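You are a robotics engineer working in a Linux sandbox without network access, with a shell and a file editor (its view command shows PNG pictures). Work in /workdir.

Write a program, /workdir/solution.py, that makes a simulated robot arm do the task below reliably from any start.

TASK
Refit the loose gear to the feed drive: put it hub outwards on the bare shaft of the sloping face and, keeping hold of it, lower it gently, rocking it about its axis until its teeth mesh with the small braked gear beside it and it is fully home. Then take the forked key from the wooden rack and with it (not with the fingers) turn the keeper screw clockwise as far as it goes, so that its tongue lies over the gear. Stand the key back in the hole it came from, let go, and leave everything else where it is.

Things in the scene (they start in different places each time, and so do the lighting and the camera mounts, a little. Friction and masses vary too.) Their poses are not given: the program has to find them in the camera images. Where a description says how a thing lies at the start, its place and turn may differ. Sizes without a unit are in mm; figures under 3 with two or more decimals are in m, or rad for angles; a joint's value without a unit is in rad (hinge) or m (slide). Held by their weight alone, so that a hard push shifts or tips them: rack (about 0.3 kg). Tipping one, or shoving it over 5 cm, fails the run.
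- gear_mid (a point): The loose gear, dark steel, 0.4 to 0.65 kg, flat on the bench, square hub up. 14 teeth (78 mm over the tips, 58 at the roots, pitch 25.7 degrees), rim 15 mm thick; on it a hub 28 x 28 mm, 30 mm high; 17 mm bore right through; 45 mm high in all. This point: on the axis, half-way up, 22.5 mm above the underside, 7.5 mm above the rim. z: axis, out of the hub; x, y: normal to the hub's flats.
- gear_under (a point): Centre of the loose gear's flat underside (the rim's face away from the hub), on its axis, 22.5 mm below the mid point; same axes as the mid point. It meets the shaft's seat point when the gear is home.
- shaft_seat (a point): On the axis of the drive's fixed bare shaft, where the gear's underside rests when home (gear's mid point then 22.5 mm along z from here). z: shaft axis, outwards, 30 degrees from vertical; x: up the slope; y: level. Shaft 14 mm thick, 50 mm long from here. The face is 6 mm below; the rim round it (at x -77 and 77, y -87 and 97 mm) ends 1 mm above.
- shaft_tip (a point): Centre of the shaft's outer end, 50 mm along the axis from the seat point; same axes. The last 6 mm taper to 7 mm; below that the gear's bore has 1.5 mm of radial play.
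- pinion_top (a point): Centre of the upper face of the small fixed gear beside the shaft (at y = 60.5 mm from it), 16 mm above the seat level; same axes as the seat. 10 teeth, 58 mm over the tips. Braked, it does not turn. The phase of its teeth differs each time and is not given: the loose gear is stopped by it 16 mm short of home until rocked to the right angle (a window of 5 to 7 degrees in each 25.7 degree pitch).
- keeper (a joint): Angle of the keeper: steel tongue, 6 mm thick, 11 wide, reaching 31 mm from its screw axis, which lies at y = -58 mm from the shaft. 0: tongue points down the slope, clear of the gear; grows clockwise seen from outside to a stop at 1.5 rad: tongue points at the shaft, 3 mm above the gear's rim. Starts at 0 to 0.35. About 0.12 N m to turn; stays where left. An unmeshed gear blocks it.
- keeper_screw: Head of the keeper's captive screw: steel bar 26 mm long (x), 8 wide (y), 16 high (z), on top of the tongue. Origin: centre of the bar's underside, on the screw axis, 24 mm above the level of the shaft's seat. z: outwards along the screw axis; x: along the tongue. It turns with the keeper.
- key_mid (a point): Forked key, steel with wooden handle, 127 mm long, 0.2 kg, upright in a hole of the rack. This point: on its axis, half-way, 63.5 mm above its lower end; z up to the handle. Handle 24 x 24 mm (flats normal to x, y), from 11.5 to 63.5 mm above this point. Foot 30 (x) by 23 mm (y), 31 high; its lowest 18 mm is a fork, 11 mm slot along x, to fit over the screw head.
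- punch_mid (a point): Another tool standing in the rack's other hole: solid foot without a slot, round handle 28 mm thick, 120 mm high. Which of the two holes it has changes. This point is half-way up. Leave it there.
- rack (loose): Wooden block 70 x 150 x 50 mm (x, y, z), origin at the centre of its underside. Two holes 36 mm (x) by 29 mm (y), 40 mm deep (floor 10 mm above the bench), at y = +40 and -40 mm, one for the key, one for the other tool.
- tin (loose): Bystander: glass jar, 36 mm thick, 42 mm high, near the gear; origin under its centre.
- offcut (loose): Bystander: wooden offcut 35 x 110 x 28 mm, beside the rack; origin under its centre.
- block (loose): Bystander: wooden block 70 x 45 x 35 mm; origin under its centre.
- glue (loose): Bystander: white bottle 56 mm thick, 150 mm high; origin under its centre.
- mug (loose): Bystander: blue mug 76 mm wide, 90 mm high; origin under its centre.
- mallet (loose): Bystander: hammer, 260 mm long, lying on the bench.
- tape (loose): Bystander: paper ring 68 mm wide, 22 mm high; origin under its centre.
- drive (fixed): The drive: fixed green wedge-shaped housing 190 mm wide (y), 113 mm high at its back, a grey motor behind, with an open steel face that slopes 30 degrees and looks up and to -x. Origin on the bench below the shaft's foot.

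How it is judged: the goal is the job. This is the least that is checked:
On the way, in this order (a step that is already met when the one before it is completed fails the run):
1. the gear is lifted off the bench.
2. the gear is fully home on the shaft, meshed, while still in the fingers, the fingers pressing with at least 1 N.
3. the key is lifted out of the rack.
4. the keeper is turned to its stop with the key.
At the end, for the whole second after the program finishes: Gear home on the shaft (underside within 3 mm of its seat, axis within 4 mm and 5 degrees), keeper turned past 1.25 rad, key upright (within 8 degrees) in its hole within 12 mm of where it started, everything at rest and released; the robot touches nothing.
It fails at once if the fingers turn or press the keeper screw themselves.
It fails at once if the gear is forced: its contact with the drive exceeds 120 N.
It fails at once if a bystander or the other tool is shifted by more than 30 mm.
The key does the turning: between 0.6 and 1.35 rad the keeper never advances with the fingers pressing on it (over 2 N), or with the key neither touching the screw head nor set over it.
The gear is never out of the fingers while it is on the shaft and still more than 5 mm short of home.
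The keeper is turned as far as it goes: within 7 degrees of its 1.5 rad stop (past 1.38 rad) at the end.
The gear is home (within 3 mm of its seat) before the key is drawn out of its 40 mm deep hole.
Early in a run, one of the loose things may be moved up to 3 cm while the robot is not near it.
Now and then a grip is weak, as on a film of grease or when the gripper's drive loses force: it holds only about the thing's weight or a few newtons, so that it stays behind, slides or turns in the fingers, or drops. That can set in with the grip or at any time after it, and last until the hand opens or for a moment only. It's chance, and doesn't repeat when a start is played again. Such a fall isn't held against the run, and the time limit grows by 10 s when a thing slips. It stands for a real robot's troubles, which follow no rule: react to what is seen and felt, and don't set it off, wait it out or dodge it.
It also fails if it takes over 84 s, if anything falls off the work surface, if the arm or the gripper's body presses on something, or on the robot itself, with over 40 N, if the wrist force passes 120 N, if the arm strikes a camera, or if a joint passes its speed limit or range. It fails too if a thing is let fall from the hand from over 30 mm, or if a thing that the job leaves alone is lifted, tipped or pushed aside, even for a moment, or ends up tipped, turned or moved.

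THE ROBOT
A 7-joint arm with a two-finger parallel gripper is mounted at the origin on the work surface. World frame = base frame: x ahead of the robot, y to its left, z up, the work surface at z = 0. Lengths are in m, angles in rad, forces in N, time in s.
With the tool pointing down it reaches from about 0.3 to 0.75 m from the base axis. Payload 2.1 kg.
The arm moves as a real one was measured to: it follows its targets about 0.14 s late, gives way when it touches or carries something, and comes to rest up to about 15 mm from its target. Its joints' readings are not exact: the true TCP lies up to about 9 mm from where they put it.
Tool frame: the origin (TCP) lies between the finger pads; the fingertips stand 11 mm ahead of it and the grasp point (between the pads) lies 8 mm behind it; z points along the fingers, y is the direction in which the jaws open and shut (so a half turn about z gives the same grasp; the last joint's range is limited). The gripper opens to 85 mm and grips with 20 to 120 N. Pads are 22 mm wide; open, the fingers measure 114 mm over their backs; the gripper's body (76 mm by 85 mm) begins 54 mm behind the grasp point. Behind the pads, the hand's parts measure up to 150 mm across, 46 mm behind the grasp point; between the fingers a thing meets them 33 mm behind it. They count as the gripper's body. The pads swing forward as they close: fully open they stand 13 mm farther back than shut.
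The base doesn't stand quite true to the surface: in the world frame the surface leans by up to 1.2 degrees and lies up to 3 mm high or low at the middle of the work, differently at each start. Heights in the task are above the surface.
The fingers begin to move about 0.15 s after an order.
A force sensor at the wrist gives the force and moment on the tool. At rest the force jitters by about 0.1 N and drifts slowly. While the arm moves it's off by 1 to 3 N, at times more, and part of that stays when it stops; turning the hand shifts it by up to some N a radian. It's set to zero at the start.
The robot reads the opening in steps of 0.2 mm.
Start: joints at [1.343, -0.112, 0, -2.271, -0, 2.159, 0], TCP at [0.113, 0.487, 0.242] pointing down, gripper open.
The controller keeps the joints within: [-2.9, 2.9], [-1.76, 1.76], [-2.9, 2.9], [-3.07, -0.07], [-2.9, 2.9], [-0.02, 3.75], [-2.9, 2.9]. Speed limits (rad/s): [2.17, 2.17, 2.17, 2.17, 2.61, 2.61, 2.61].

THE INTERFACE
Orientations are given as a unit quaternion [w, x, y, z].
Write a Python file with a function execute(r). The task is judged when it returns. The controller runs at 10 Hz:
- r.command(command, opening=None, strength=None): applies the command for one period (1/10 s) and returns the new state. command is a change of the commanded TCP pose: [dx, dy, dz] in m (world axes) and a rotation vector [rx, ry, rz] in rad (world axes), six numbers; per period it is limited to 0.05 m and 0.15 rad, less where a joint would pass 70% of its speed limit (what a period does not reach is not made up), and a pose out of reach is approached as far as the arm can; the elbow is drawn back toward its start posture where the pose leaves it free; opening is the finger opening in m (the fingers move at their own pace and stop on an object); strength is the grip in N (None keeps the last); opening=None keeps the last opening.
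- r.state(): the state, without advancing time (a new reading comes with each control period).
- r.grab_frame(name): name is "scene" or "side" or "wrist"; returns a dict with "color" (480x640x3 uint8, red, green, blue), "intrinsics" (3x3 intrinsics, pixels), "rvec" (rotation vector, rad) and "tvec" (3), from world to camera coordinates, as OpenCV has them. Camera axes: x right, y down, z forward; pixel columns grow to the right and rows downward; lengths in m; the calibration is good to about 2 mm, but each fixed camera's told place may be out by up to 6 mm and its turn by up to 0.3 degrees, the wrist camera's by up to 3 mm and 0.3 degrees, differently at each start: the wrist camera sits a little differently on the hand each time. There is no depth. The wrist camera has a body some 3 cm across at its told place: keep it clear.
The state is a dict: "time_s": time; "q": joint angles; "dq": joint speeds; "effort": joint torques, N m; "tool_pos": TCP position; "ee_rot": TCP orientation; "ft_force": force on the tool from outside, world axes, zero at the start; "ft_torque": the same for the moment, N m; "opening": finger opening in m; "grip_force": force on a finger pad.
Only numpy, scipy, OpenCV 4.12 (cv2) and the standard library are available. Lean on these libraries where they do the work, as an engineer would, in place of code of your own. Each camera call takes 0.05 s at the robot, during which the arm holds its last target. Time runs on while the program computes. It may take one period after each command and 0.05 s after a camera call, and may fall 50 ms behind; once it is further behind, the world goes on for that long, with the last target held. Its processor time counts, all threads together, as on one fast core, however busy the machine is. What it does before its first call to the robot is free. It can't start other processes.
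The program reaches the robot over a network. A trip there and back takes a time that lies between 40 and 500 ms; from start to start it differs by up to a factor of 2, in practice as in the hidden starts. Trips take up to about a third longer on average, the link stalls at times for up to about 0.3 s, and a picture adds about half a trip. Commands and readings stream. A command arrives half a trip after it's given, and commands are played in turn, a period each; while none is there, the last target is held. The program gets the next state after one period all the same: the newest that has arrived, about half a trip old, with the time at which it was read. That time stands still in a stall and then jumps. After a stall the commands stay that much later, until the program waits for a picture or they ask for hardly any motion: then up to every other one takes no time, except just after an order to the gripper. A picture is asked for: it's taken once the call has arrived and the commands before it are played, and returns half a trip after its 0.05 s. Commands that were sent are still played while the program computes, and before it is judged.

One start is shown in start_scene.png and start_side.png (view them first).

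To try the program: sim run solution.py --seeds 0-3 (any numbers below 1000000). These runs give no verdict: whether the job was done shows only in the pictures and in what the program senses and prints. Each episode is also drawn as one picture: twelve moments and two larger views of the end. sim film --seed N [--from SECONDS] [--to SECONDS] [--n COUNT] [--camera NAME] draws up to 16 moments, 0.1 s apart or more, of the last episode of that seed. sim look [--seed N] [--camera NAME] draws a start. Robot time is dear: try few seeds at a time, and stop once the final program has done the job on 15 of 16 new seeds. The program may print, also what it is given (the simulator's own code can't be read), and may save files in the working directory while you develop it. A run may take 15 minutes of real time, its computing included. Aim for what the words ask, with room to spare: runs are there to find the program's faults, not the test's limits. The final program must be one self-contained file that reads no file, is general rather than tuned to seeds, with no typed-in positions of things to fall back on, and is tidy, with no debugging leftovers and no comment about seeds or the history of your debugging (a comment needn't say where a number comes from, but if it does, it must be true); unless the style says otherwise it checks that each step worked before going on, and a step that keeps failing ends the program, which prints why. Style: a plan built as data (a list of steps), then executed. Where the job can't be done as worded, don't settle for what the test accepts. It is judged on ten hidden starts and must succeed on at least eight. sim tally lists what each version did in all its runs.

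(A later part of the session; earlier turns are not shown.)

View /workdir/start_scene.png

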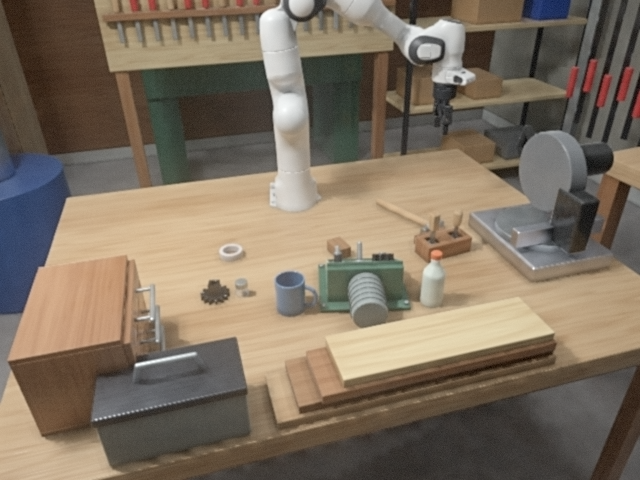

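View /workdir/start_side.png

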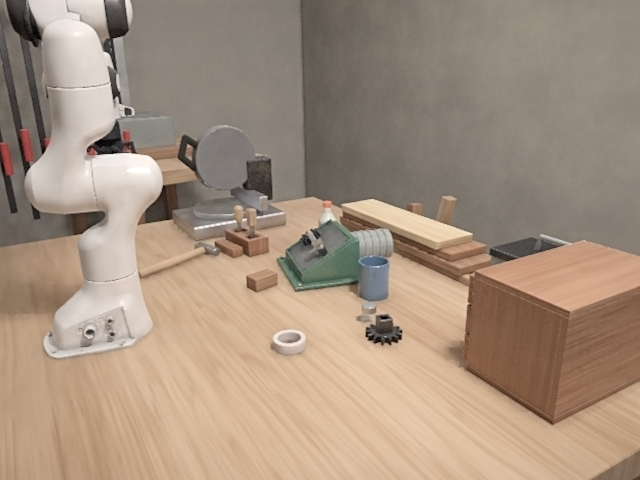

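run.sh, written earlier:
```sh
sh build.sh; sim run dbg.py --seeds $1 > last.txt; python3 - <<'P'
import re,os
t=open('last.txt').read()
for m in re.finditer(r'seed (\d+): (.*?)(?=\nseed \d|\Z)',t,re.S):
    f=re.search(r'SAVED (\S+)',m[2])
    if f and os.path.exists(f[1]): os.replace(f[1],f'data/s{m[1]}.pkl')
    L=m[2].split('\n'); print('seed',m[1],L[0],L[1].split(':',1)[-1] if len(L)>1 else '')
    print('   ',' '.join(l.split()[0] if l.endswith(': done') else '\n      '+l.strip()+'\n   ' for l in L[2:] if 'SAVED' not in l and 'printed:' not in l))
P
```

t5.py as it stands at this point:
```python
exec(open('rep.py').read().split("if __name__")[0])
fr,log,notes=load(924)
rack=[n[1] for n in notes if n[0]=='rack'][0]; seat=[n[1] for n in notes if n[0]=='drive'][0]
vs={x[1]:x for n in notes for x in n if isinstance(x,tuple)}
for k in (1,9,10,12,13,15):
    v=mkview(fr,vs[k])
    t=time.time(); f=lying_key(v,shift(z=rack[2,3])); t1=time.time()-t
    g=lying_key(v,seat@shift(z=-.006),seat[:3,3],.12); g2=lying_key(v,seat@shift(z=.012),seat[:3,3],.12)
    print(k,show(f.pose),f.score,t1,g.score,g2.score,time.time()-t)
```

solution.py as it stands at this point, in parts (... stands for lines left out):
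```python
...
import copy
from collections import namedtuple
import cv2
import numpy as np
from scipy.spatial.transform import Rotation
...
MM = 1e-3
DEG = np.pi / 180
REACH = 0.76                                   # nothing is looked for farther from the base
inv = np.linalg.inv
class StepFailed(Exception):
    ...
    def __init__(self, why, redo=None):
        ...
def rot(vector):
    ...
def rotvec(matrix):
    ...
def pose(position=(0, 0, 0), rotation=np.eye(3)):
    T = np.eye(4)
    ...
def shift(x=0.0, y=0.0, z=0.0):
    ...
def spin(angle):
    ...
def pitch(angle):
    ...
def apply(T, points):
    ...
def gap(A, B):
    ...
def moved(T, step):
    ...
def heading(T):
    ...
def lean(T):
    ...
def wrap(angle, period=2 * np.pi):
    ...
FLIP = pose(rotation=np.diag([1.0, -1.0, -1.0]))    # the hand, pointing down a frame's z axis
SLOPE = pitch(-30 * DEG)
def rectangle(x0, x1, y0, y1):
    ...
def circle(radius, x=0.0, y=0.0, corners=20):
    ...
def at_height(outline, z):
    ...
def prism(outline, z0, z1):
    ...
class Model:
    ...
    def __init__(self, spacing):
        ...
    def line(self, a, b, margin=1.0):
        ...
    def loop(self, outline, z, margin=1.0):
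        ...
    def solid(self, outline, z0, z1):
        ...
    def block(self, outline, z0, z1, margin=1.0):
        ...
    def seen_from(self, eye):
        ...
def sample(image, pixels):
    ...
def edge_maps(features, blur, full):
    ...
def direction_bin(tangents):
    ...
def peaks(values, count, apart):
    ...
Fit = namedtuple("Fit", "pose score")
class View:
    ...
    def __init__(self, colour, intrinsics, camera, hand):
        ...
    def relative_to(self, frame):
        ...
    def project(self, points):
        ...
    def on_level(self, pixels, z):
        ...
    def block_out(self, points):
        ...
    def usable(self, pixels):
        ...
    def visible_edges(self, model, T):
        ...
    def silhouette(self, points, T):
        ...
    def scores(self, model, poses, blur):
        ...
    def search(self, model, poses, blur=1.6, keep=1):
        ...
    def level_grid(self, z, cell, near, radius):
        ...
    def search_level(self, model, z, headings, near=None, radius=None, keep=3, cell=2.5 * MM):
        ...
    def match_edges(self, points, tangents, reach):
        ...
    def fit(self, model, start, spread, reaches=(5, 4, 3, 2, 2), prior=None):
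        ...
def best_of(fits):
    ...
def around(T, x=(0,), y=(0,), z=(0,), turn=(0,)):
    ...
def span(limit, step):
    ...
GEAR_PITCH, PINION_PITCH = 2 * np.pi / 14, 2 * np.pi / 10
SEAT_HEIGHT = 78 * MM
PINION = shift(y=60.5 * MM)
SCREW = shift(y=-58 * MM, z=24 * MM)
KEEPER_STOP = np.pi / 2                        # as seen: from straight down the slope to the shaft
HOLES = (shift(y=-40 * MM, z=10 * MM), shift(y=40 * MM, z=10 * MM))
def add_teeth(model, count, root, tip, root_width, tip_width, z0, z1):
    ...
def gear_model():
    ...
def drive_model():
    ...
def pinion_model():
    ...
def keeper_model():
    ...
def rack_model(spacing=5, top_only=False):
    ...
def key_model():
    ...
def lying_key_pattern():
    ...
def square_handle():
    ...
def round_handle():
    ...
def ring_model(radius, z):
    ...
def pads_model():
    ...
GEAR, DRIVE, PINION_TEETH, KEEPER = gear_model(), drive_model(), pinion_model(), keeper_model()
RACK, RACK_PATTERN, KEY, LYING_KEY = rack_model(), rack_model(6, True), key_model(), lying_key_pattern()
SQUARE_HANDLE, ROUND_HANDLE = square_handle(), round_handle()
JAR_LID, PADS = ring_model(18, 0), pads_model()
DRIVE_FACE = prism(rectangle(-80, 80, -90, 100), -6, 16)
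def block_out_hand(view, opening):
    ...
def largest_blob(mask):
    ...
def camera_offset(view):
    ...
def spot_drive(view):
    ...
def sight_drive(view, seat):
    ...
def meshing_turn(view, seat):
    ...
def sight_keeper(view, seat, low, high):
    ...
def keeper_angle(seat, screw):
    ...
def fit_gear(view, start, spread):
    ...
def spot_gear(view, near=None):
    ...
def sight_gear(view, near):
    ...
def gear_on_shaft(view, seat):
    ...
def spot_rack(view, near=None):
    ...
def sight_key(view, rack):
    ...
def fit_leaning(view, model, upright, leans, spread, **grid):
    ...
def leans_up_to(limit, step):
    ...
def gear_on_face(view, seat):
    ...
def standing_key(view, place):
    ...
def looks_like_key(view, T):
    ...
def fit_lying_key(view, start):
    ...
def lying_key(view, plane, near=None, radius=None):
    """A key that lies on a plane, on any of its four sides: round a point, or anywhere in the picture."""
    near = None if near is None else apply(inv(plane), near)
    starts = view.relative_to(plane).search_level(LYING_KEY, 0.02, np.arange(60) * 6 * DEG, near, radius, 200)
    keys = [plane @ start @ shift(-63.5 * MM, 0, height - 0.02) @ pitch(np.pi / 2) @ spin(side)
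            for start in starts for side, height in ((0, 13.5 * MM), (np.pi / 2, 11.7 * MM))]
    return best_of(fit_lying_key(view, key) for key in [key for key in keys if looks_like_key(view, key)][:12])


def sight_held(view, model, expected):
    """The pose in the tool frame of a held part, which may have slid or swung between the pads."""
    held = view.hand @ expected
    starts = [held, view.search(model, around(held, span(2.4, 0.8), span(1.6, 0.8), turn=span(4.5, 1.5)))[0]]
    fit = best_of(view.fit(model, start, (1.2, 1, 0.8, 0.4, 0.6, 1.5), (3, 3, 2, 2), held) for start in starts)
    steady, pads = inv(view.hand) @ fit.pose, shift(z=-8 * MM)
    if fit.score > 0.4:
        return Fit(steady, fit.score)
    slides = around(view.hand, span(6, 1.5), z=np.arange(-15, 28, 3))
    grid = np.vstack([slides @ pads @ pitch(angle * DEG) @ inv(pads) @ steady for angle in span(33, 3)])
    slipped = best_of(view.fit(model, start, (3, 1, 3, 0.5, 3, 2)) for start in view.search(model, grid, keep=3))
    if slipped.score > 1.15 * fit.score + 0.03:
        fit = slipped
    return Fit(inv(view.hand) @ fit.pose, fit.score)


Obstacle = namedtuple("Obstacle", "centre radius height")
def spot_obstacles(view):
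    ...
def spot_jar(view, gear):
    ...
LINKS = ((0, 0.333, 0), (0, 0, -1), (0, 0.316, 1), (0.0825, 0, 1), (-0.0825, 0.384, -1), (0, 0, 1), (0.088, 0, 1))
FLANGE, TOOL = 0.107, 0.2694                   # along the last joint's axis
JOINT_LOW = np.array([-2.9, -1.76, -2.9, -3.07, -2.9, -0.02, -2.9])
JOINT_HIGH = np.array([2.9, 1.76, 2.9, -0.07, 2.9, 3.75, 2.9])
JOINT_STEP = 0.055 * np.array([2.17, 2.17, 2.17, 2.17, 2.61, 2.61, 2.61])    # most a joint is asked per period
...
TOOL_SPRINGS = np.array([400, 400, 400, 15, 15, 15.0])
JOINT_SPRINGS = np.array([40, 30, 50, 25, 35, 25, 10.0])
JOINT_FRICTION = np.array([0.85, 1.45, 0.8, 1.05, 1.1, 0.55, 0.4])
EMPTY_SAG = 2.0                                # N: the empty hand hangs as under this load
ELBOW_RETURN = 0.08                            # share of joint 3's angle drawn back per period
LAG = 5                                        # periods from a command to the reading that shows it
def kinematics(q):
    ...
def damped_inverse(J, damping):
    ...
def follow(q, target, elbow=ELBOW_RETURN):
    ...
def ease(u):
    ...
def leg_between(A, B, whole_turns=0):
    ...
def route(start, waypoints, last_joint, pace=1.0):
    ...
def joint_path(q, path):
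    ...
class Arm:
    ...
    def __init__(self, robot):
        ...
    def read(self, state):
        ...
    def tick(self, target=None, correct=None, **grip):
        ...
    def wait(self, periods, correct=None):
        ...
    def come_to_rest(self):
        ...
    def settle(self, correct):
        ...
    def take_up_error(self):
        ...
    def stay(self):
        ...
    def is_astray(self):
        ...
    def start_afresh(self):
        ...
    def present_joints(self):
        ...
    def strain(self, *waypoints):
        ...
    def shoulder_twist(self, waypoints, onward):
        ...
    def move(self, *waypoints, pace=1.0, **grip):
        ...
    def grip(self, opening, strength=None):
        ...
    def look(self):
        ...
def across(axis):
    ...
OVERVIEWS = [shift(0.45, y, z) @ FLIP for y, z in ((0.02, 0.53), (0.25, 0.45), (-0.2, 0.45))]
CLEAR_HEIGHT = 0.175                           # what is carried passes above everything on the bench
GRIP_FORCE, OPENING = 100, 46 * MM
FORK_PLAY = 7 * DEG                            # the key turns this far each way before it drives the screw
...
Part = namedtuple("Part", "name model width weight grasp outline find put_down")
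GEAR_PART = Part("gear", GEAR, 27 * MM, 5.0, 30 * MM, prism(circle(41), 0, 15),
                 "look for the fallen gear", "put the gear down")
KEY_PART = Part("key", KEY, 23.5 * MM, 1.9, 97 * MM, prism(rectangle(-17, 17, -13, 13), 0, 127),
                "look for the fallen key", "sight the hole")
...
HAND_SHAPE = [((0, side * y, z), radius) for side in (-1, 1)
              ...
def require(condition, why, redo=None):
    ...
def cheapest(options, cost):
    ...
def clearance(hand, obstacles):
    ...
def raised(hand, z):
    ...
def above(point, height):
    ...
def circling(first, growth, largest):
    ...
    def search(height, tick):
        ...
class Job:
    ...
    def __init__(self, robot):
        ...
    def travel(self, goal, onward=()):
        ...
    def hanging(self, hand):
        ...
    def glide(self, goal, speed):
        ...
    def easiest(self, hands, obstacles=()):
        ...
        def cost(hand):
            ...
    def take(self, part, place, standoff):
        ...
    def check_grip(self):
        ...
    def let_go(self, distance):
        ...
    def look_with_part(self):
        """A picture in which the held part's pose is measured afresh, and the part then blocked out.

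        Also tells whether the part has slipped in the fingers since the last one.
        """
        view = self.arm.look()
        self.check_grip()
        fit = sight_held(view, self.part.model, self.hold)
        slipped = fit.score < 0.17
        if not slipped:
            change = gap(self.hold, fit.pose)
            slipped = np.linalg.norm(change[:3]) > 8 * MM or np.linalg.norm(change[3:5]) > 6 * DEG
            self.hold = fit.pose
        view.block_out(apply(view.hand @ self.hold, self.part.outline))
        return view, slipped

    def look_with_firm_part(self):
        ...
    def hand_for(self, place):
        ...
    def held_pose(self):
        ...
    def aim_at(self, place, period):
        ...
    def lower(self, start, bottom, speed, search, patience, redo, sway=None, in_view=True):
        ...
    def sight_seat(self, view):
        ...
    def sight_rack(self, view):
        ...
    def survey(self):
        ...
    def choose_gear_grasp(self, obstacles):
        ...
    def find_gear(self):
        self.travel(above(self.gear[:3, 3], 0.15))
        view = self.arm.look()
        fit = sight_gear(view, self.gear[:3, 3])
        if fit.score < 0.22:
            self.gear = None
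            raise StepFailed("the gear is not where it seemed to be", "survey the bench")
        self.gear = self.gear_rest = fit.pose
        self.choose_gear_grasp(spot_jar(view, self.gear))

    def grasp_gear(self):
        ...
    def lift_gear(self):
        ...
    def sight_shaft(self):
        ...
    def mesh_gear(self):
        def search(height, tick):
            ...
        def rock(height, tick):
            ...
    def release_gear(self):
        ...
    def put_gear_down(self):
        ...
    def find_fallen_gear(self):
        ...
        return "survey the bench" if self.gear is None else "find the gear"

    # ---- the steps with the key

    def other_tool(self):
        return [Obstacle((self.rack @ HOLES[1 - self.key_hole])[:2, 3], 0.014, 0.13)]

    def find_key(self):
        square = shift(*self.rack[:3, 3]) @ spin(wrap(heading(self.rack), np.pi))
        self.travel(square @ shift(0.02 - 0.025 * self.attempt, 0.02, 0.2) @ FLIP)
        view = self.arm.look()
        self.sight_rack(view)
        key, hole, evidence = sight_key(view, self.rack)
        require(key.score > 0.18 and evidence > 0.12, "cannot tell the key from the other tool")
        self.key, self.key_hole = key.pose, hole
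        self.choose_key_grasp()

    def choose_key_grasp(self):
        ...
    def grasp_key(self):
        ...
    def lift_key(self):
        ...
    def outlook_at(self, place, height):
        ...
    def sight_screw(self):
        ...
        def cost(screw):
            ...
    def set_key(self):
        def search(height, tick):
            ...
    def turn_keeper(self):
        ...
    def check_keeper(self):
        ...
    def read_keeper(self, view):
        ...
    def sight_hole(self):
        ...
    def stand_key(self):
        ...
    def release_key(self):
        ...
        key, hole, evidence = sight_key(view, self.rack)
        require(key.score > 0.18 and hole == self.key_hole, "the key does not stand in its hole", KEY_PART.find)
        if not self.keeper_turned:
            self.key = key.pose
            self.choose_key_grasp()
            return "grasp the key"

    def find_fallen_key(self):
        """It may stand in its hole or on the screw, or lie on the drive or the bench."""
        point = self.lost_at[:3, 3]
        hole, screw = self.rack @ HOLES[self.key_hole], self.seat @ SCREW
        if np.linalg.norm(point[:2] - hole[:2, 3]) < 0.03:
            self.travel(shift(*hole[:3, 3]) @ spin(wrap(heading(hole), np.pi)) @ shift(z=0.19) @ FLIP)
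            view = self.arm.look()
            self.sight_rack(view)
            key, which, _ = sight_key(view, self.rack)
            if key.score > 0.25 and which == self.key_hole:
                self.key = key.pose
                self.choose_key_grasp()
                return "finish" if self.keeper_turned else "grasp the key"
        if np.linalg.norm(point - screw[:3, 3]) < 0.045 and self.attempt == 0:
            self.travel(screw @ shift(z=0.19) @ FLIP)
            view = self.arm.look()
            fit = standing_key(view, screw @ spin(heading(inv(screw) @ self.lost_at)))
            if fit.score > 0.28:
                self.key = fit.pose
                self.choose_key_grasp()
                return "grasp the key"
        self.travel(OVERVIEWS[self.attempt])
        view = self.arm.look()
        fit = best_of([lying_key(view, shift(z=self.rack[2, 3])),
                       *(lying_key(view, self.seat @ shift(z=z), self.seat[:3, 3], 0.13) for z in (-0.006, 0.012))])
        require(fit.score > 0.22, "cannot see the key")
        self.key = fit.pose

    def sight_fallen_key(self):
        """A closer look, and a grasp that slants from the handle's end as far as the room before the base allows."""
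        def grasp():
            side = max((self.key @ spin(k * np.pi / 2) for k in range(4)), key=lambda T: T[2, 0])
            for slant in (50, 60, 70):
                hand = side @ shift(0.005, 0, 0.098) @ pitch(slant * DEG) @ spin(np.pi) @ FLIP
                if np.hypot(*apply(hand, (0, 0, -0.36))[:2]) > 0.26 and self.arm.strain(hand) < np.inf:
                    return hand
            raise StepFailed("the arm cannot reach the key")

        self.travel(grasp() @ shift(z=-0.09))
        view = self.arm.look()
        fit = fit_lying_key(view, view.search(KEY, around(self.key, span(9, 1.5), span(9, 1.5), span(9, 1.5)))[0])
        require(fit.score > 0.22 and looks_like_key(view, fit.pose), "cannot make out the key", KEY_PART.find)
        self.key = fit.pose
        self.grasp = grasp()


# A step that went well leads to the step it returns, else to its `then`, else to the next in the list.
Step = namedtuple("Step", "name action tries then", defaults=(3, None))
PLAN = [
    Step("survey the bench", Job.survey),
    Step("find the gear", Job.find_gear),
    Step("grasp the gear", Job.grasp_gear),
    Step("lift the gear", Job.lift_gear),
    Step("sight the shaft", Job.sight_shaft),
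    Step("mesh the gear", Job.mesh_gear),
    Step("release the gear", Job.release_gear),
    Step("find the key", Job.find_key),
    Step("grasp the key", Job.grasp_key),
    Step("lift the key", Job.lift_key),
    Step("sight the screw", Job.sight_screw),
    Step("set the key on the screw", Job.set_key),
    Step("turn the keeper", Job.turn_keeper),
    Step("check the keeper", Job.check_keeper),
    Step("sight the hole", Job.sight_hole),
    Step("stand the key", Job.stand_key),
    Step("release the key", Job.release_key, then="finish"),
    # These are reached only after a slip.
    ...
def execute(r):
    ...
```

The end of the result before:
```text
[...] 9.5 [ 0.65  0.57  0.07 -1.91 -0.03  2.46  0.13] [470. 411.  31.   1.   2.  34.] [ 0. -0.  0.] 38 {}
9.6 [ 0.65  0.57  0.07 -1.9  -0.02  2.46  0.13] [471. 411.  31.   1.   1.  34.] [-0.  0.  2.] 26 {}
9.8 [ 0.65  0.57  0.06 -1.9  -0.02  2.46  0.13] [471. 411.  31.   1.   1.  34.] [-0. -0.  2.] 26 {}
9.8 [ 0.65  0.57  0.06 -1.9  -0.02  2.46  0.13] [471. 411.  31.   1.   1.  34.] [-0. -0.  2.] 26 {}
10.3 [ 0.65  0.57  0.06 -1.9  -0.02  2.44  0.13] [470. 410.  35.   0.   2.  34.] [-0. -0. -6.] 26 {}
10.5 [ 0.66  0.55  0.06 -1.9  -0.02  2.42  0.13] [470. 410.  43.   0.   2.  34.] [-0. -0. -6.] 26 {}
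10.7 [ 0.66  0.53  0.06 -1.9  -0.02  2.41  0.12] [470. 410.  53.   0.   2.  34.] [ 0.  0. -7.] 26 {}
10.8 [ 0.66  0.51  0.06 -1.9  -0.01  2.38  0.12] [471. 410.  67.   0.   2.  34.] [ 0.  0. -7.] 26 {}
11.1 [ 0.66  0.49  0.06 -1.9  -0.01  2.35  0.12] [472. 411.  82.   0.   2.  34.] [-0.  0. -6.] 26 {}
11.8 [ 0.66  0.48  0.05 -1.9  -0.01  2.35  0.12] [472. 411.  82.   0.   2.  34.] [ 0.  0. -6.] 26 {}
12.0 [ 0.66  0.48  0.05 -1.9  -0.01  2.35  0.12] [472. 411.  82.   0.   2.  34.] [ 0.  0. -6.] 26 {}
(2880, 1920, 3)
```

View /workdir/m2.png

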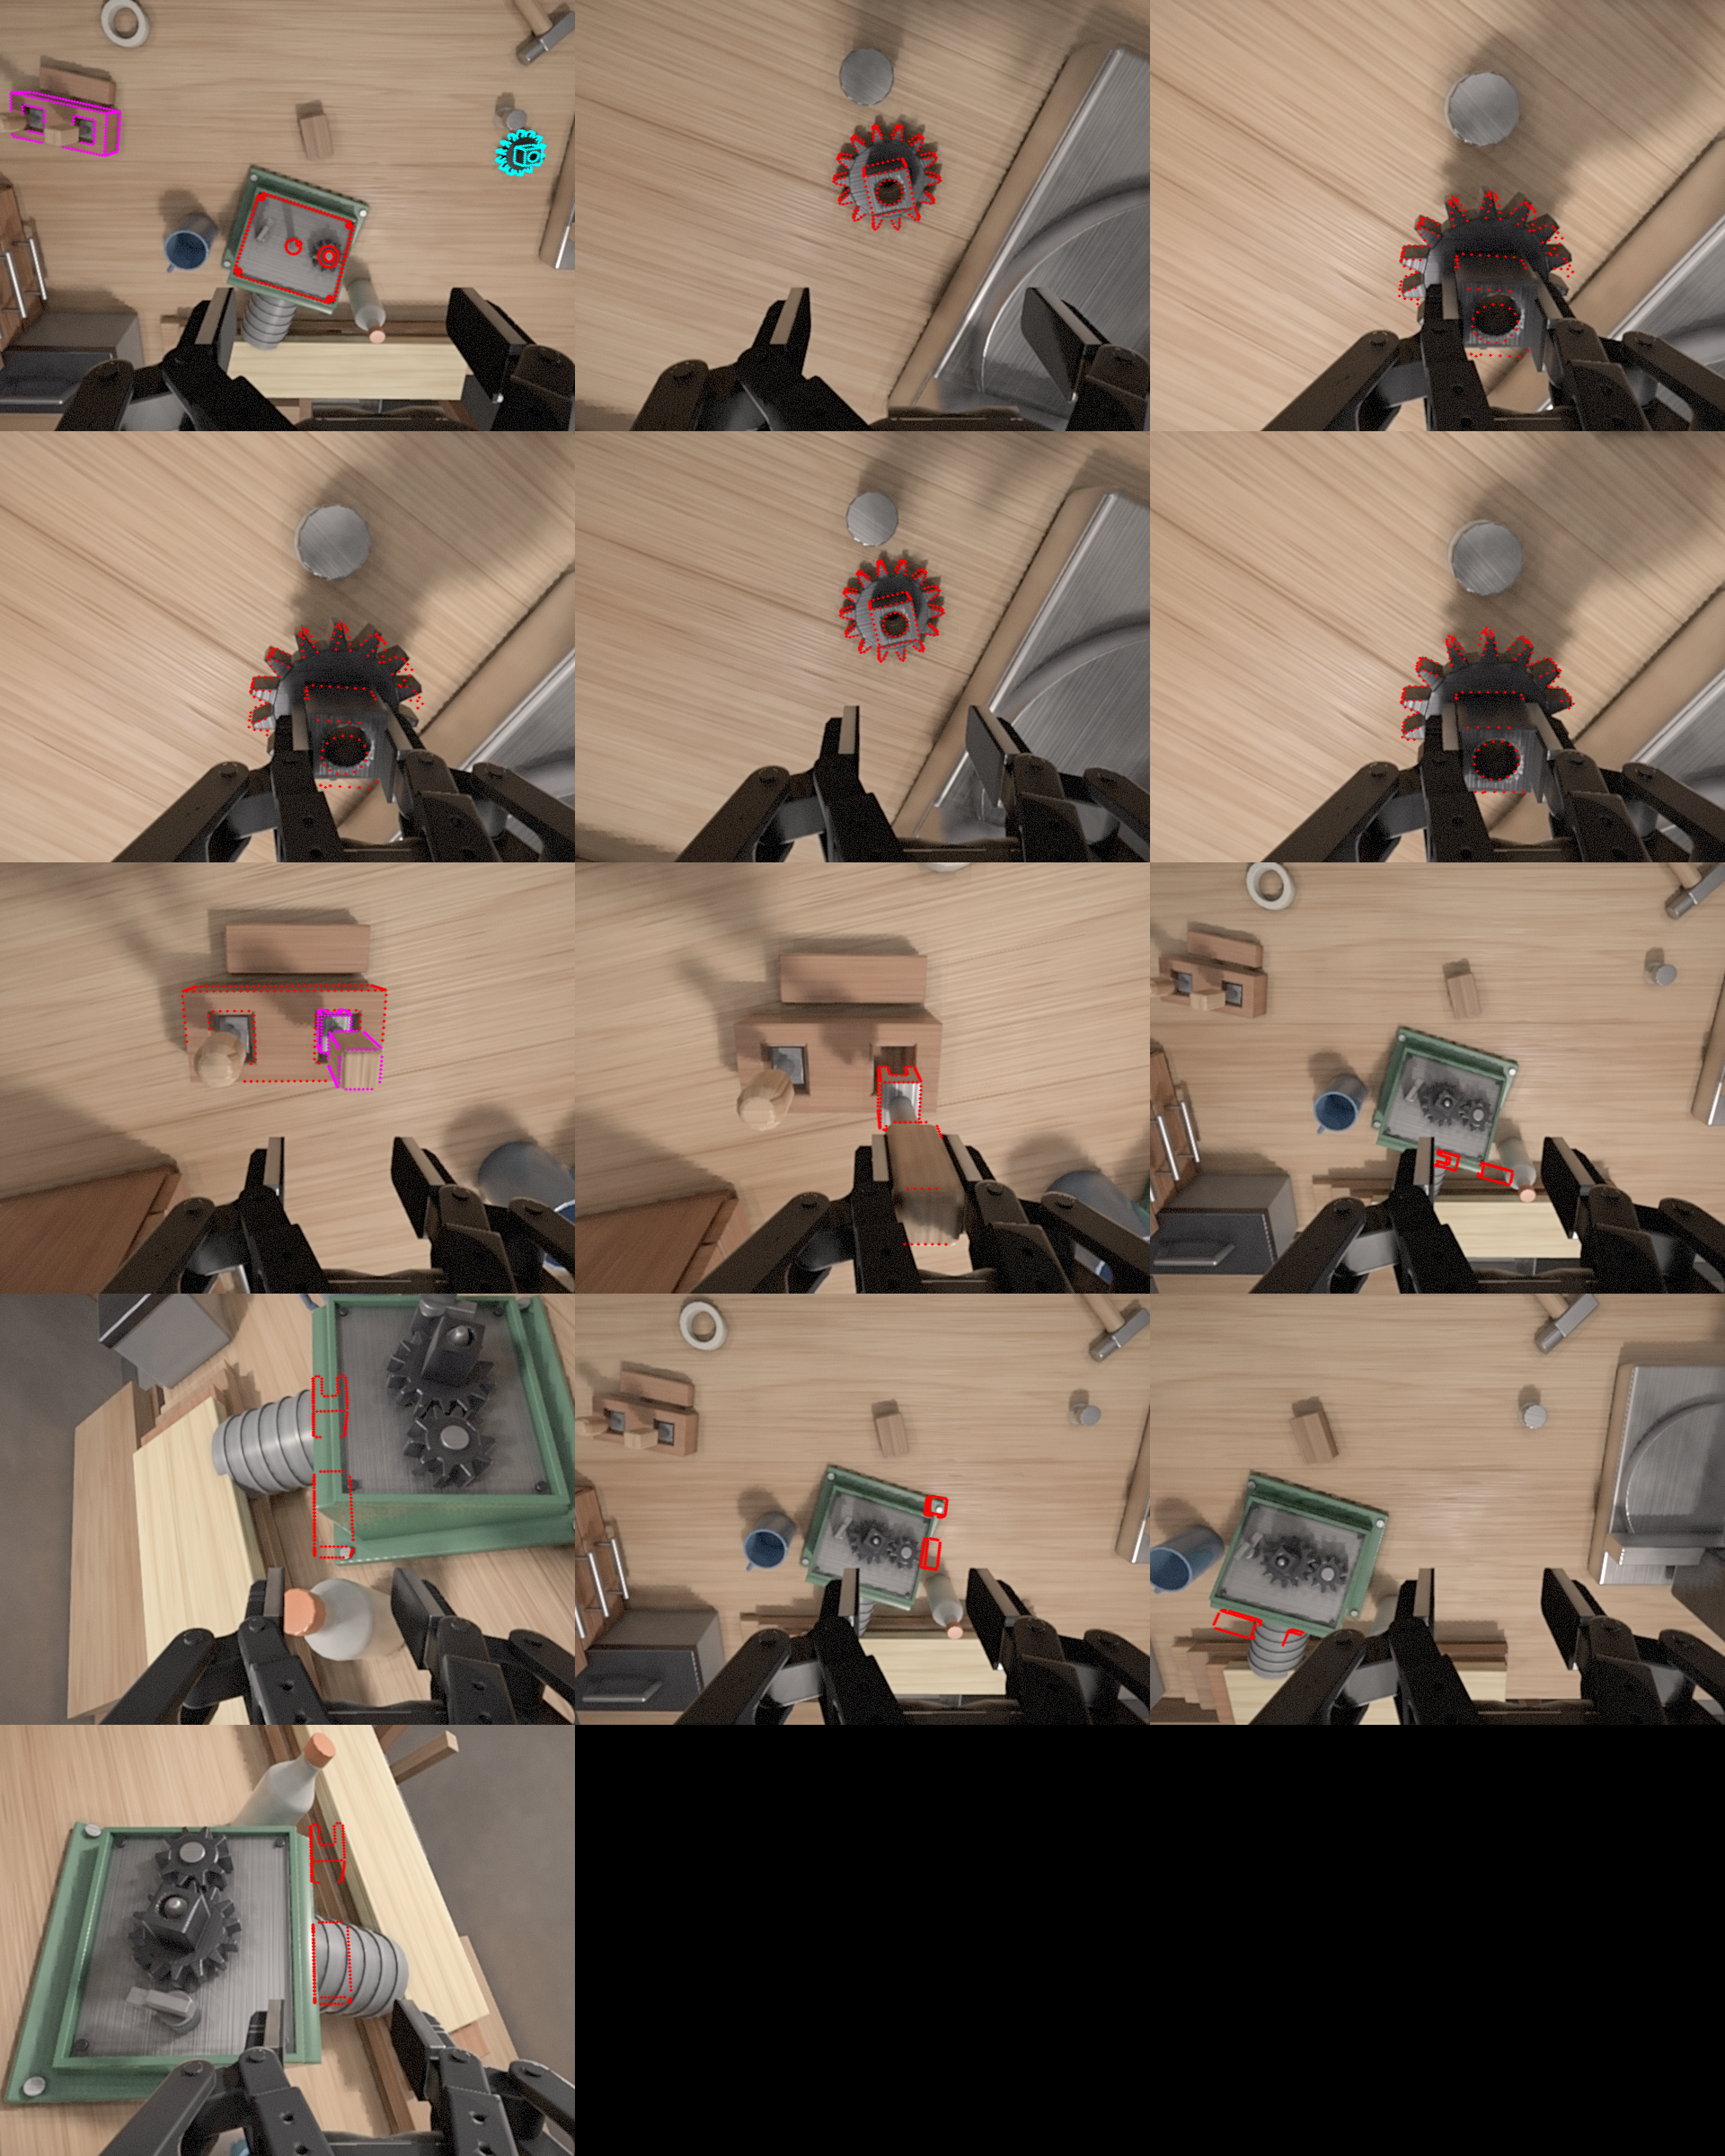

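```bash
cd /workdir && cp data/s21.pkl data/s921.pkl; python3 - <<'P'
exec(open('ed.py').read())
between(c,"    held = view.hand @ expected\n","    slipped = best_of",'''    held, pads = view.hand @ expected, shift(z=-8 * MM)
    starts = [held, *view.search(model, around(held, span(6, 1), span(1, 1), span(3, 1.5)), keep=2)]
    fit = best_of(view.fit(model, start, (2, 1, 1, 0.4, 0.6, 1), (3, 3, 2, 2), held) for start in starts)
    if fit.score > 0.4:
        return Fit(inv(view.hand) @ fit.pose, fit.score)
    slides = around(view.hand, span(6, 1.5), z=np.arange(-15, 28, 3))
    grid = np.vstack([slides @ pads @ pitch(angle * DEG) @ inv(pads) @ expected for angle in span(33, 3)])
''')
sub(c,"    return best_of(fit_lying_key(view, key) for key in [key for key in keys if looks_like_key(view, key)][:12])",
"""    fits = [fit_lying_key(view, key) for key in [key for key in keys if looks_like_key(view, key)][:12]]
    return best_of(fit for fit in fits if looks_like_key(view, fit.pose))""")
between(e,"    def find_fallen_key(self)","    def sight_fallen_key",'''    def find_fallen_key(self):
        """Look in the hole, on the screw and on the bench, beginning with the likeliest place."""
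        from_hole, from_screw = (gap(place, self.lost_at) for place in (self.rack @ HOLES[self.key_hole], self.seat @ SCREW))
        looks = [(np.linalg.norm(from_hole[:2]), self.key_in_hole), (np.linalg.norm(from_screw[:3]), self.key_on_screw),
                 (0.03, self.key_on_bench)]
        for _, look in sorted(looks, key=lambda entry: entry[0]):
            next_step = look()
            if next_step:
                return next_step
        raise StepFailed("cannot see the key")

    def key_in_hole(self):
        self.travel(self.rack_outlook())
        view = self.arm.look()
        self.sight_rack(view)
        key, hole, evidence = sight_key(view, self.rack)
        note("key", inv(self.rack) @ key.pose, key.score, evidence)
        if key.score > 0.18 and evidence > 0.12 and hole == self.key_hole:
            self.key = key.pose
            self.choose_key_grasp()
            return "finish" if self.keeper_turned else "grasp the key"

    def key_on_screw(self):
        screw = self.seat @ SCREW
        self.travel(screw @ shift(z=0.19) @ FLIP)
        view = self.arm.look()
        fit = standing_key(view, screw @ spin(heading(inv(screw) @ self.lost_at)))
        note("fallen", fit.pose, fit.score, view)
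        if fit.score > 0.28:
            self.key = fit.pose
            self.choose_key_grasp()
            return "grasp the key"

    def key_on_bench(self):
        self.travel(OVERVIEWS[self.attempt])
        view = self.arm.look()
        fit = best_of([lying_key(view, shift(z=self.rack[2, 3])), lying_key(view, self.seat, self.seat[:3, 3], 0.1)])
        note("fallen", fit.pose, fit.score, view)
        if fit.score > 0.28:
            self.key = fit.pose
            return "sight the fallen key"

''')
between(e,"    def find_key(self)","        view = self.arm.look()",'''    def rack_outlook(self):
        square = shift(*self.rack[:3, 3]) @ spin(wrap(heading(self.rack), np.pi))
        return square @ shift(0.02 - 0.025 * self.attempt, 0.02, 0.2) @ FLIP

    def find_key(self):
        self.travel(self.rack_outlook())
''')
P
cat > t8.py <<'P'
exec(open('rep.py').read().split("if __name__")[0])
for s in (1,3,4,8,9,11,20,921,22,23,924,25):
    fr,log,notes=load(s)
    for n in notes:
        if n[0]=='hold':
            v=mkview(fr,n[-1]); m=GEAR if n[1]=='gear' else KEY; t=time.time(); f=sight_held(v,m,n[3]); t=time.time()-t
            rng=np.random.default_rng(0); w=[np.abs(show(inv(f.pose)@sight_held(v,m,shift(*np.array(o)*MM)@f.pose).pose)).max() for o in ((4,0,2),(-4,0,2),(4,0,-2),(-4,0,-2))]
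            print(s,n[1],'%.2f -> %.2f'%(n[4],f.score),show(inv(n[2])@f.pose),'%.2fs'%t,np.array(w))
P
python3 t8.py; python3 t5.py
```

```text
1 gear 0.50 -> 0.50 [ 0.04  0.01  0.04  0.02 -0.01 -0.06] 0.33s [0.38 0.21 0.58 0.78]
1 gear 0.51 -> 0.51 [ 0.    0.    0.01 -0.01  0.    0.  ] 0.15s [0.47 0.32 0.41 0.59]
1 key 0.40 -> 0.40 [ 0.06  0.06 -0.25 -0.01  0.09  0.13] 0.24s [1.93 1.54 0.55 0.94]
1 key 0.45 -> 0.44 [ 0.05 -0.   -0.09  0.03  0.   -0.12] 0.11s [2.4  1.44 0.84 1.17]
1 key 0.44 -> 0.44 [-0.02  0.    0.01 -0.01  0.01  0.11] 0.12s [1.57 1.16 0.81 1.22]
1 key 0.40 -> 0.40 [ 0.32  0.01 -0.31 -0.25 -0.01 -0.27] 0.11s [1.58 1.16 0.75 1.1 ]
3 gear 0.56 -> 0.56 [-0.05 -0.03  0.17 -0.01 -0.06 -0.03] 0.11s [0.6  0.27 1.01 1.21]
3 gear 0.54 -> 0.54 [-0.02 -0.01  0.05  0.   -0.01 -0.01] 0.10s [0.47 0.25 0.53 0.76]
3 key 0.52 -> 0.51 [-0.04  0.01  0.06  0.06  0.01 -0.03] 0.12s [1.72 2.11 0.94 1.21]
3 key 0.57 -> 0.57 [ 0.01 -0.04  0.04  0.   -0.01 -0.19] 0.11s [1.42 0.98 1.   1.21]
3 key 0.37 -> 0.38 [-0.04  0.01  0.04 -0.    0.01 -0.13] 0.25s [1.46 1.08 1.11 1.6 ]
3 key 0.45 -> 0.45 [ 0.03  0.04 -0.06 -0.02  0.01  0.05] 0.11s [2.56 2.   0.93 1.19]
4 gear 0.52 -> 0.51 [-0.01 -0.01  0.02  0.02 -0.02 -0.01] 0.13s [0.53 0.25 0.52 0.72]
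4 gear 0.46 -> 0.47 [-0.01 -0.02  0.01 -0.01 -0.01 -0.03] 0.13s [0.61 0.42 0.41 0.66]
4 key 0.40 -> 0.36 [ 0.12 -0.19 -0.32 -0.1   0.07 -1.41] 0.24s [2.25 1.77 1.36 1.79]
4 key 0.40 -> 0.40 [ 0.08 -0.01 -0.14 -0.01  0.   -0.19] 0.32s [2.37 1.94 1.36 1.74]
4 key 0.51 -> 0.52 [ 0.15  0.01 -0.45 -0.04  0.06 -0.08] 0.12s [2.05 1.8  0.4  0.86]
4 key 0.39 -> 0.38 [ 0.17  0.   -0.18 -0.03 -0.03 -0.14] 0.26s [1.82 1.49 0.82 1.18]
8 gear 0.52 -> 0.51 [ 0.05  0.    0.08 -0.04  0.    0.06] 0.13s [0.53 0.25 0.69 0.81]
8 gear 0.43 -> 0.44 [ 0.05  0.03  0.07 -0.    0.04  0.02] 0.13s [0.68 0.51 0.87 1.03]
8 key 0.44 -> 0.48 [ 0.04 -0.05  0.09 -0.1  -0.05  0.27] 0.12s [1.32 1.14 0.75 1.08]
8 key 0.34 -> 0.34 [ 0.01 -0.    0.06 -0.   -0.03  0.05] 0.23s [2.49 2.25 1.28 1.4 ]
8 key 0.51 -> 0.50 [ 0.22  0.07 -0.5   0.3   0.11 -0.14] 0.11s [1.93 1.65 1.36 1.55]
8 key 0.39 -> 0.38 [-0.09  0.43 -0.28  0.24  0.17 -1.57] 0.21s [1.49 1.17 0.76 1.42]
9 gear 0.48 -> 0.48 [ 0.02  0.01  0.08 -0.    0.1  -0.02] 0.10s [0.45 0.2  0.56 0.76]
9 gear 0.44 -> 0.44 [ 0.    0.   -0.01 -0.05 -0.01  0.01] 0.13s [0.49 0.26 0.52 0.83]
9 key 0.38 -> 0.38 [ 0.04 -0.01 -0.11 -0.01  0.03 -0.11] 0.20s [1.85 1.54 0.86 1.18]
9 key 0.42 -> 0.43 [ 0.03  0.01 -0.32  0.45  0.15 -0.15] 0.11s [1.42 1.86 0.73 1.17]
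9 key 0.43 -> 0.43 [-0.04  0.    0.    0.    0.02  0.06] 0.10s [1.54 1.54 1.   1.16]
9 key 0.34 -> 0.34 [ 0.06  0.01 -0.18 -0.03  0.04  0.14] 0.21s [1.68 1.5  0.75 1.03]
11 gear 0.53 -> 0.54 [-0.06 -0.02  0.11  0.01  0.   -0.03] 0.10s [0.56 0.25 0.84 1.08]
11 gear 0.51 -> 0.51 [-0.02  0.01  0.07 -0.01  0.08  0.  ] 0.12s [0.52 0.24 0.6  0.86]
11 gear 0.43 -> 0.43 [-0.06 -0.    0.11  0.    0.    0.01] 0.13s [1.69 1.4  1.05 1.43]
11 key 0.46 -> 0.46 [ 0.19  0.14 -0.11 -0.37 -0.03 -0.68] 0.10s [1.67 1.34 1.19 1.66]
11 key 0.49 -> 0.49 [ 0.08  0.02 -0.09 -0.01 -0.01 -0.01] 0.09s [1.47 1.05 0.94 1.32]
11 key 0.45 -> 0.46 [ 0.06  0.04 -0.31 -0.01  0.05  0.22] 0.09s [2.22 1.95 1.16 1.61]
11 key 0.39 -> 0.39 [ 0.12  0.04 -0.25 -0.03  0.03 -0.36] 0.26s [1.81 1.54 0.92 1.43]
11 key 0.45 -> 0.47 [ 0.1  -0.04 -0.02 -0.01 -0.04 -0.13] 0.11s [1.31 0.88 1.21 1.46]
11 key 0.36 -> 0.40 [-1.26 -0.14  0.06 -0.04  0.55  0.53] 0.11s [1.72 1.4  0.73 1.18]
20 gear 0.49 -> 0.50 [-0.07 -0.02  0.13 -0.02 -0.04 -0.01] 0.12s [0.47 0.23 0.79 1.12]
20 gear 0.48 -> 0.48 [-0.   -0.01 -0.01 -0.    0.04 -0.  ] 0.11s [0.43 0.16 0.77 0.95]
20 gear 0.45 -> 0.46 [ 0.04 -0.   -0.1   0.02  0.06 -0.  ] 0.12s [1.05 0.64 0.49 0.87]
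20 gear 0.36 -> 0.36 [ 0.05  0.01 -0.12  0.01  0.08  0.01] 0.27s [1.17 0.9  0.43 0.41]
20 key 0.41 -> 0.39 [-0.08  0.52 -0.04 -0.64  0.15 -0.73] 0.25s [2.56 2.19 1.79 2.27]
20 key 0.38 -> 0.39 [-0.16 -0.04 -0.38 -0.02 -0.    0.09] 0.24s [2.64 2.23 1.   1.47]
20 key 0.41 -> 0.41 [-0.23 -0.06 -0.46 -0.02  0.18 -0.01] 0.11s [2.52 2.22 1.74 2.33]
20 key 0.46 -> 0.50 [-0.53 -0.13 -0.77 -0.07  0.36  0.11] 0.11s [2.02 1.69 1.02 1.43]
20 key 0.35 -> 0.36 [ 0.01 -0.01 -0.09  0.   -0.05  0.01] 0.24s [2.99 2.67 1.2  2.05]
921 gear 0.16 -> 0.48 [-2.45  0.19 -1.33 -0.03 -0.12  4.76] 0.12s [0.91 0.71 0.49 0.95]
921 gear 0.17 -> 0.49 [-2.56  0.29 -1.22 -0.16 -0.48  5.07] 0.13s [0.96 0.65 0.52 0.95]
921 gear 0.54 -> 0.54 [ 0.13  0.04 -0.31 -0.    0.02  0.04] 0.09s [0.92 0.72 0.33 0.39]
921 gear 0.54 -> 0.54 [ 0.04 -0.   -0.08 -0.01  0.02  0.01] 0.08s [0.58 0.36 0.5  0.79]
921 gear 0.43 -> 0.44 [-0.03 -0.02  0.04  0.06 -0.01  0.09] 0.07s [0.78 0.53 0.42 0.7 ]
921 key 0.41 -> 0.43 [ 0.12  0.03  0.21 -0.02 -0.44  0.03] 0.07s [2.45 2.15 0.71 1.15]
22 gear 0.49 -> 0.49 [-0.31 -0.07 -0.41 -0.01  0.76 -0.  ] 0.36s [0.9  0.44 0.73 1.15]
22 gear 0.52 -> 0.52 [-0.02 -0.01 -0.06  0.04  0.01 -0.02] 0.09s [1.2  0.81 0.51 0.87]
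22 gear 0.51 -> 0.52 [-0.32 -0.25 -0.88  0.04 -0.14  0.14] 0.10s [1.63 1.39 0.41 0.37]
22 gear 0.36 -> 0.40 [ 1.15  0.15  2.91 -0.05  2.57  1.93] 0.10s [2.42 2.19 4.51 4.47]
22 gear 0.41 -> 0.42 [-0.1   0.04 -0.15 -0.01 -0.05 -0.08] 0.09s [0.66 0.92 0.8  1.09]
22 key 0.48 -> 0.48 [-0.09 -0.01 -0.13 -0.04  0.1  -0.24] 0.20s [2.33 1.94 0.98 1.39]
22 key 0.51 -> 0.51 [-0.07 -0.   -0.24  0.02 -0.02  0.  ] 0.10s [2.75 2.19 0.77 1.12]
22 key 0.46 -> 0.44 [ 0.07  0.06 -0.18  0.02  0.02 -0.63] 0.09s [2.3  2.22 1.24 1.61]
22 key 0.43 -> 0.45 [-0.29 -0.13 -0.72  0.    0.08  0.3 ] 0.20s [2.53 2.17 0.69 1.45]
22 key 0.42 -> 0.42 [-0.08 -0.01 -0.33  0.01 -0.05 -0.26] 0.10s [2.45 2.12 1.13 1.69]
22 key 0.37 -> 0.37 [ 0.03  0.02 -0.05  0.02 -0.03  0.16] 0.26s [2.55 2.54 1.23 1.4 ]
22 key 0.35 -> 0.35 [-0.01  0.   -0.04 -0.   -0.   -0.08] 0.20s [2.28 1.88 1.59 1.97]
22 key 0.38 -> 0.38 [-0.06 -0.02 -0.14  0.01 -0.01 -0.15] 0.20s [2.3  2.3  1.06 1.59]
23 gear 0.54 -> 0.54 [-0.    0.02 -0.08  0.01  0.07  0.01] 0.11s [0.82 0.55 0.17 0.32]
23 gear 0.53 -> 0.53 [ 0.    0.01 -0.    0.   -0.01  0.01] 0.12s [0.59 0.45 0.49 0.82]
23 key 0.53 -> 0.53 [ 0.11  0.1  -0.32  0.06  0.1  -0.44] 0.10s [2.61 2.33 0.58 0.89]
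23 key 0.47 -> 0.47 [ 0.06 -0.05 -0.12 -0.03  0.02 -0.32] 0.10s [2.61 2.1  0.68 0.99]
23 key 0.40 -> 0.40 [ 0.01  0.01 -0.05  0.03  0.01  0.19] 0.23s [1.68 1.31 0.81 1.82]
23 key 0.48 -> 0.48 [ 0.02 -0.   -0.1  -0.01  0.03 -0.11] 0.10s [2.49 2.12 0.78 1.02]
924 gear 0.55 -> 0.54 [-0.01 -0.01  0.02  0.01  0.    0.  ] 0.14s [0.43 0.21 0.73 0.87]
924 gear 0.54 -> 0.54 [-0.02 -0.01  0.07  0.01 -0.02  0.01] 0.14s [0.33 0.12 0.79 1.15]
924 gear 0.39 -> 0.40 [-0.01  0.01  0.04 -0.01 -0.01 -0.01] 0.36s [0.69 0.43 1.47 1.68]
924 key 0.45 -> 0.46 [ 0.24  0.06 -0.51 -0.6   0.03 -0.75] 0.12s [2.85 1.79 1.03 1.5 ]
25 gear 0.56 -> 0.56 [ 0.03  0.01  0.02  0.01 -0.04 -0.01] 0.13s [0.53 0.36 0.34 0.5 ]
25 gear 0.54 -> 0.54 [ 0.01  0.01  0.03  0.    0.01 -0.01] 0.13s [0.6  0.39 1.17 1.02]
25 gear 0.42 -> 0.43 [-0.04  0.09 -0.09 -0.12 -0.1   0.44] 0.13s [0.77 0.47 0.64 1.01]
25 key 0.53 -> 0.50 [ 0.42  0.14 -0.59  0.01 -0.03 -1.06] 0.13s [2.36 2.08 1.46 1.76]
25 key 0.45 -> 0.45 [ 0.08  0.09 -0.06  0.   -0.02  0.41] 0.11s [2.45 1.09 0.94 1.28]
25 key 0.42 -> 0.42 [-0.03 -0.01  0.07 -0.04 -0.02  0.07] 0.11s [1.62 1.06 1.17 1.46]
25 key 0.37 -> 0.38 [-0.03 -0.    0.03  0.01  0.   -0.04] 0.23s [2.39 2.04 1.01 1.32]
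25 key 0.43 -> 0.42 [ 0.01  0.1  -0.01  0.09 -0.02 -0.2 ] 0.07s [2.16 1.76 1.09 1.57]
25 key 0.46 -> 0.47 [ 0.28  0.06 -0.72 -0.   -0.36 -0.17] 0.11s [2.36 1.97 1.14 1.49]
1 [0. 0. 0. 0. 0. 0.] 0.0 0.5164699554443359 0.0 0.19444181952520506 1.1693449020385742
9 [363.83 202.81  23.53  48.95  82.16 -46.96] 0.4583137397317386 0.43811678886413574 0.0 0.20356614970810327 0.9482390880584717
10 [362.75 204.74  24.8   44.92  79.34 -48.09] 0.4526674566129801 0.46701598167419434 0.3507195156955161 0.24692014152268182 1.0254004001617432
12 [358.41 200.51  22.58  43.35  83.53 -44.11] 0.4613263241542702 0.4297521114349365 0.2529926424520455 0.24946108484188087 0.9364557266235352
13 [359.95 193.58  23.35  90.3   26.45  25.58] 0.4006824266407568 0.44393205642700195 0.0 0.33920958531211676 0.9614636898040771
15 [360.73 192.9   22.81  45.9   83.06 -44.17] 0.47030346594460687 0.46456217765808105 0.2822590212258574 0.29287432844950073 0.8881220817565918
```

```bash
cd /workdir && python3 - <<'P'
exec(open('ed.py').read())
between(e,"        fit = best_of([lying_key(view, shift(z=self.rack","    def sight_fallen_key",'''        for place in ((shift(z=self.rack[2, 3]),), (self.seat, self.seat[:3, 3], 0.1)):
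            fit = lying_key(view, *place)
            note("fallen", fit.pose, fit.score, view)
            if fit.score > 0.28:
                self.key = fit.pose
                return "sight the fallen key"

''')
P
DROPS='[["sight the screw",13]]' sh run.sh 21; python3 rep.py 21 | tail -22;  sim tally | tail -2
```

```text
seed 21 ran (46.13 s, 3.13 s of it while the program computed)  {'wrist_N': 8.19, 'joint_speed': 0.55}
    3.3 6.6 9.5 11.5 14.6 21.1 23.2 26.1 28.8 30.6 
      0.0 s HARNESS drop in sight the screw
    
      34.4 s  sight the screw: the key slipped out of the fingers
    
      36.3 s  look for the fallen key: done
    
      40.2 s  sight the fallen key: done
    42.7 44.5 
      44.5 s  sight the screw: the arm cannot reach it
    
      44.5 s  sight the screw: the arm cannot reach it
    
      giving up: the step 'sight the screw' keeps failing
   
survey seat [619.3 7.3 83.8 -4.3 -28.7 -18.0] 0.502 #1
survey rack [420.4 -375.1 2.0 0.5 0.4 167.8] 0.548 #1
survey gear [471.4 412.8 -5.0 0.2 0.6 8.6] 0.514 #1
rest [-1.22 -0.94  4.34 -0.44  0.56  0.52] [True] F[ 0.1 -0.1  0. ] q[ 0.65  0.41  0.07 -1.83 -0.03  2.24  0.37] o85.5 g0
gear [468.4 407.4 -0.6 -0.4 1.1 34.2] 0.437 #2
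hold gear [-4.4 0.2 -31.8 0.1 -0.3 0.4] [1.0 -0.0 -30.7 -0.0 0.0 -0.0] 0.506 #3
rest [ 2.31 -1.44  2.04  6.2  -4.93 -1.67] [True, False, False] F[ 0.   0.  -6.2] q[ 0.29  0.05 -0.27 -2.39 -0.58  2.87  0.86] o26.3 g100
hold gear [-4.2 0.2 -31.7 0.2 -0.5 0.1] [-4.4 0.2 -31.8 0.1 -0.3 0.4] 0.510 #4
drive [618.7 4.2 83.0 -4.8 -29.2 -17.8] 0.557 #4
hold gear [-4.6 0.3 -31.5 0.2 -0.3 0.1] [-4.2 0.2 -31.7 0.2 -0.5 0.1] 0.397 #5
drive [618.3 4.1 82.5 -4.9 -29.2 -17.9] 0.555 #6
home [-1.5 -0.0 -1.7 -0.2 1.2 10.9] 0.466 #6
rest [-1.85  2.79 -1.49 -4.17  3.61 11.27] [True] F[ 0.1  0.  -0.1] q[-0.29  0.16 -0.41 -2.05  0.09  2.2  -0.52] o45.9 g0
rack [419.1 -379.9 8.3 0.5 0.4 167.5] 0.562 #7
key [0.9 -40.2 10.0 0.1 0.0 -0.1] 0.337 0.420
hold key [1.6 -0.0 -97.8 0.8 -0.1 180.0] [0.6 -0.0 -97.8 -0.0 0.0 -180.0] 0.428 #8
rest [ -8.36 -17.96  -0.8   26.21  34.66  35.63] [True] F[-0.3 -0.4 -0.4] q[-0.09 -0.27  0.15 -1.69  0.01  1.46  0.1 ] o45.9 g0
fallen [499.3 -232.7 17.4 3.4 122.8 121.7] 0.516 #9
rest [ -0.8   -4.28   2.89 -44.53  20.8  -19.9 ] [True] F[ 0.2 -0.1  0.2] q[ 0.09  0.3   0.01 -2.25 -0.9   2.24 -0.66] o45.9 g0
fallen [495.7 -236.5 15.6 6.4 121.9 123.4] 0.576 #10
hold key [-74.4 0.9 -68.3 39.8 38.4 85.5] [-71.8 0.0 -66.9 39.0 39.0 83.7] 0.520 #11
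version 15, dbg.py: 1 runs, on seeds 21; peak wrist force 8 N, highest fall 119 mm, largest shift of a thing to be left alone 244 mm
The program as it stands hasn't run.
```

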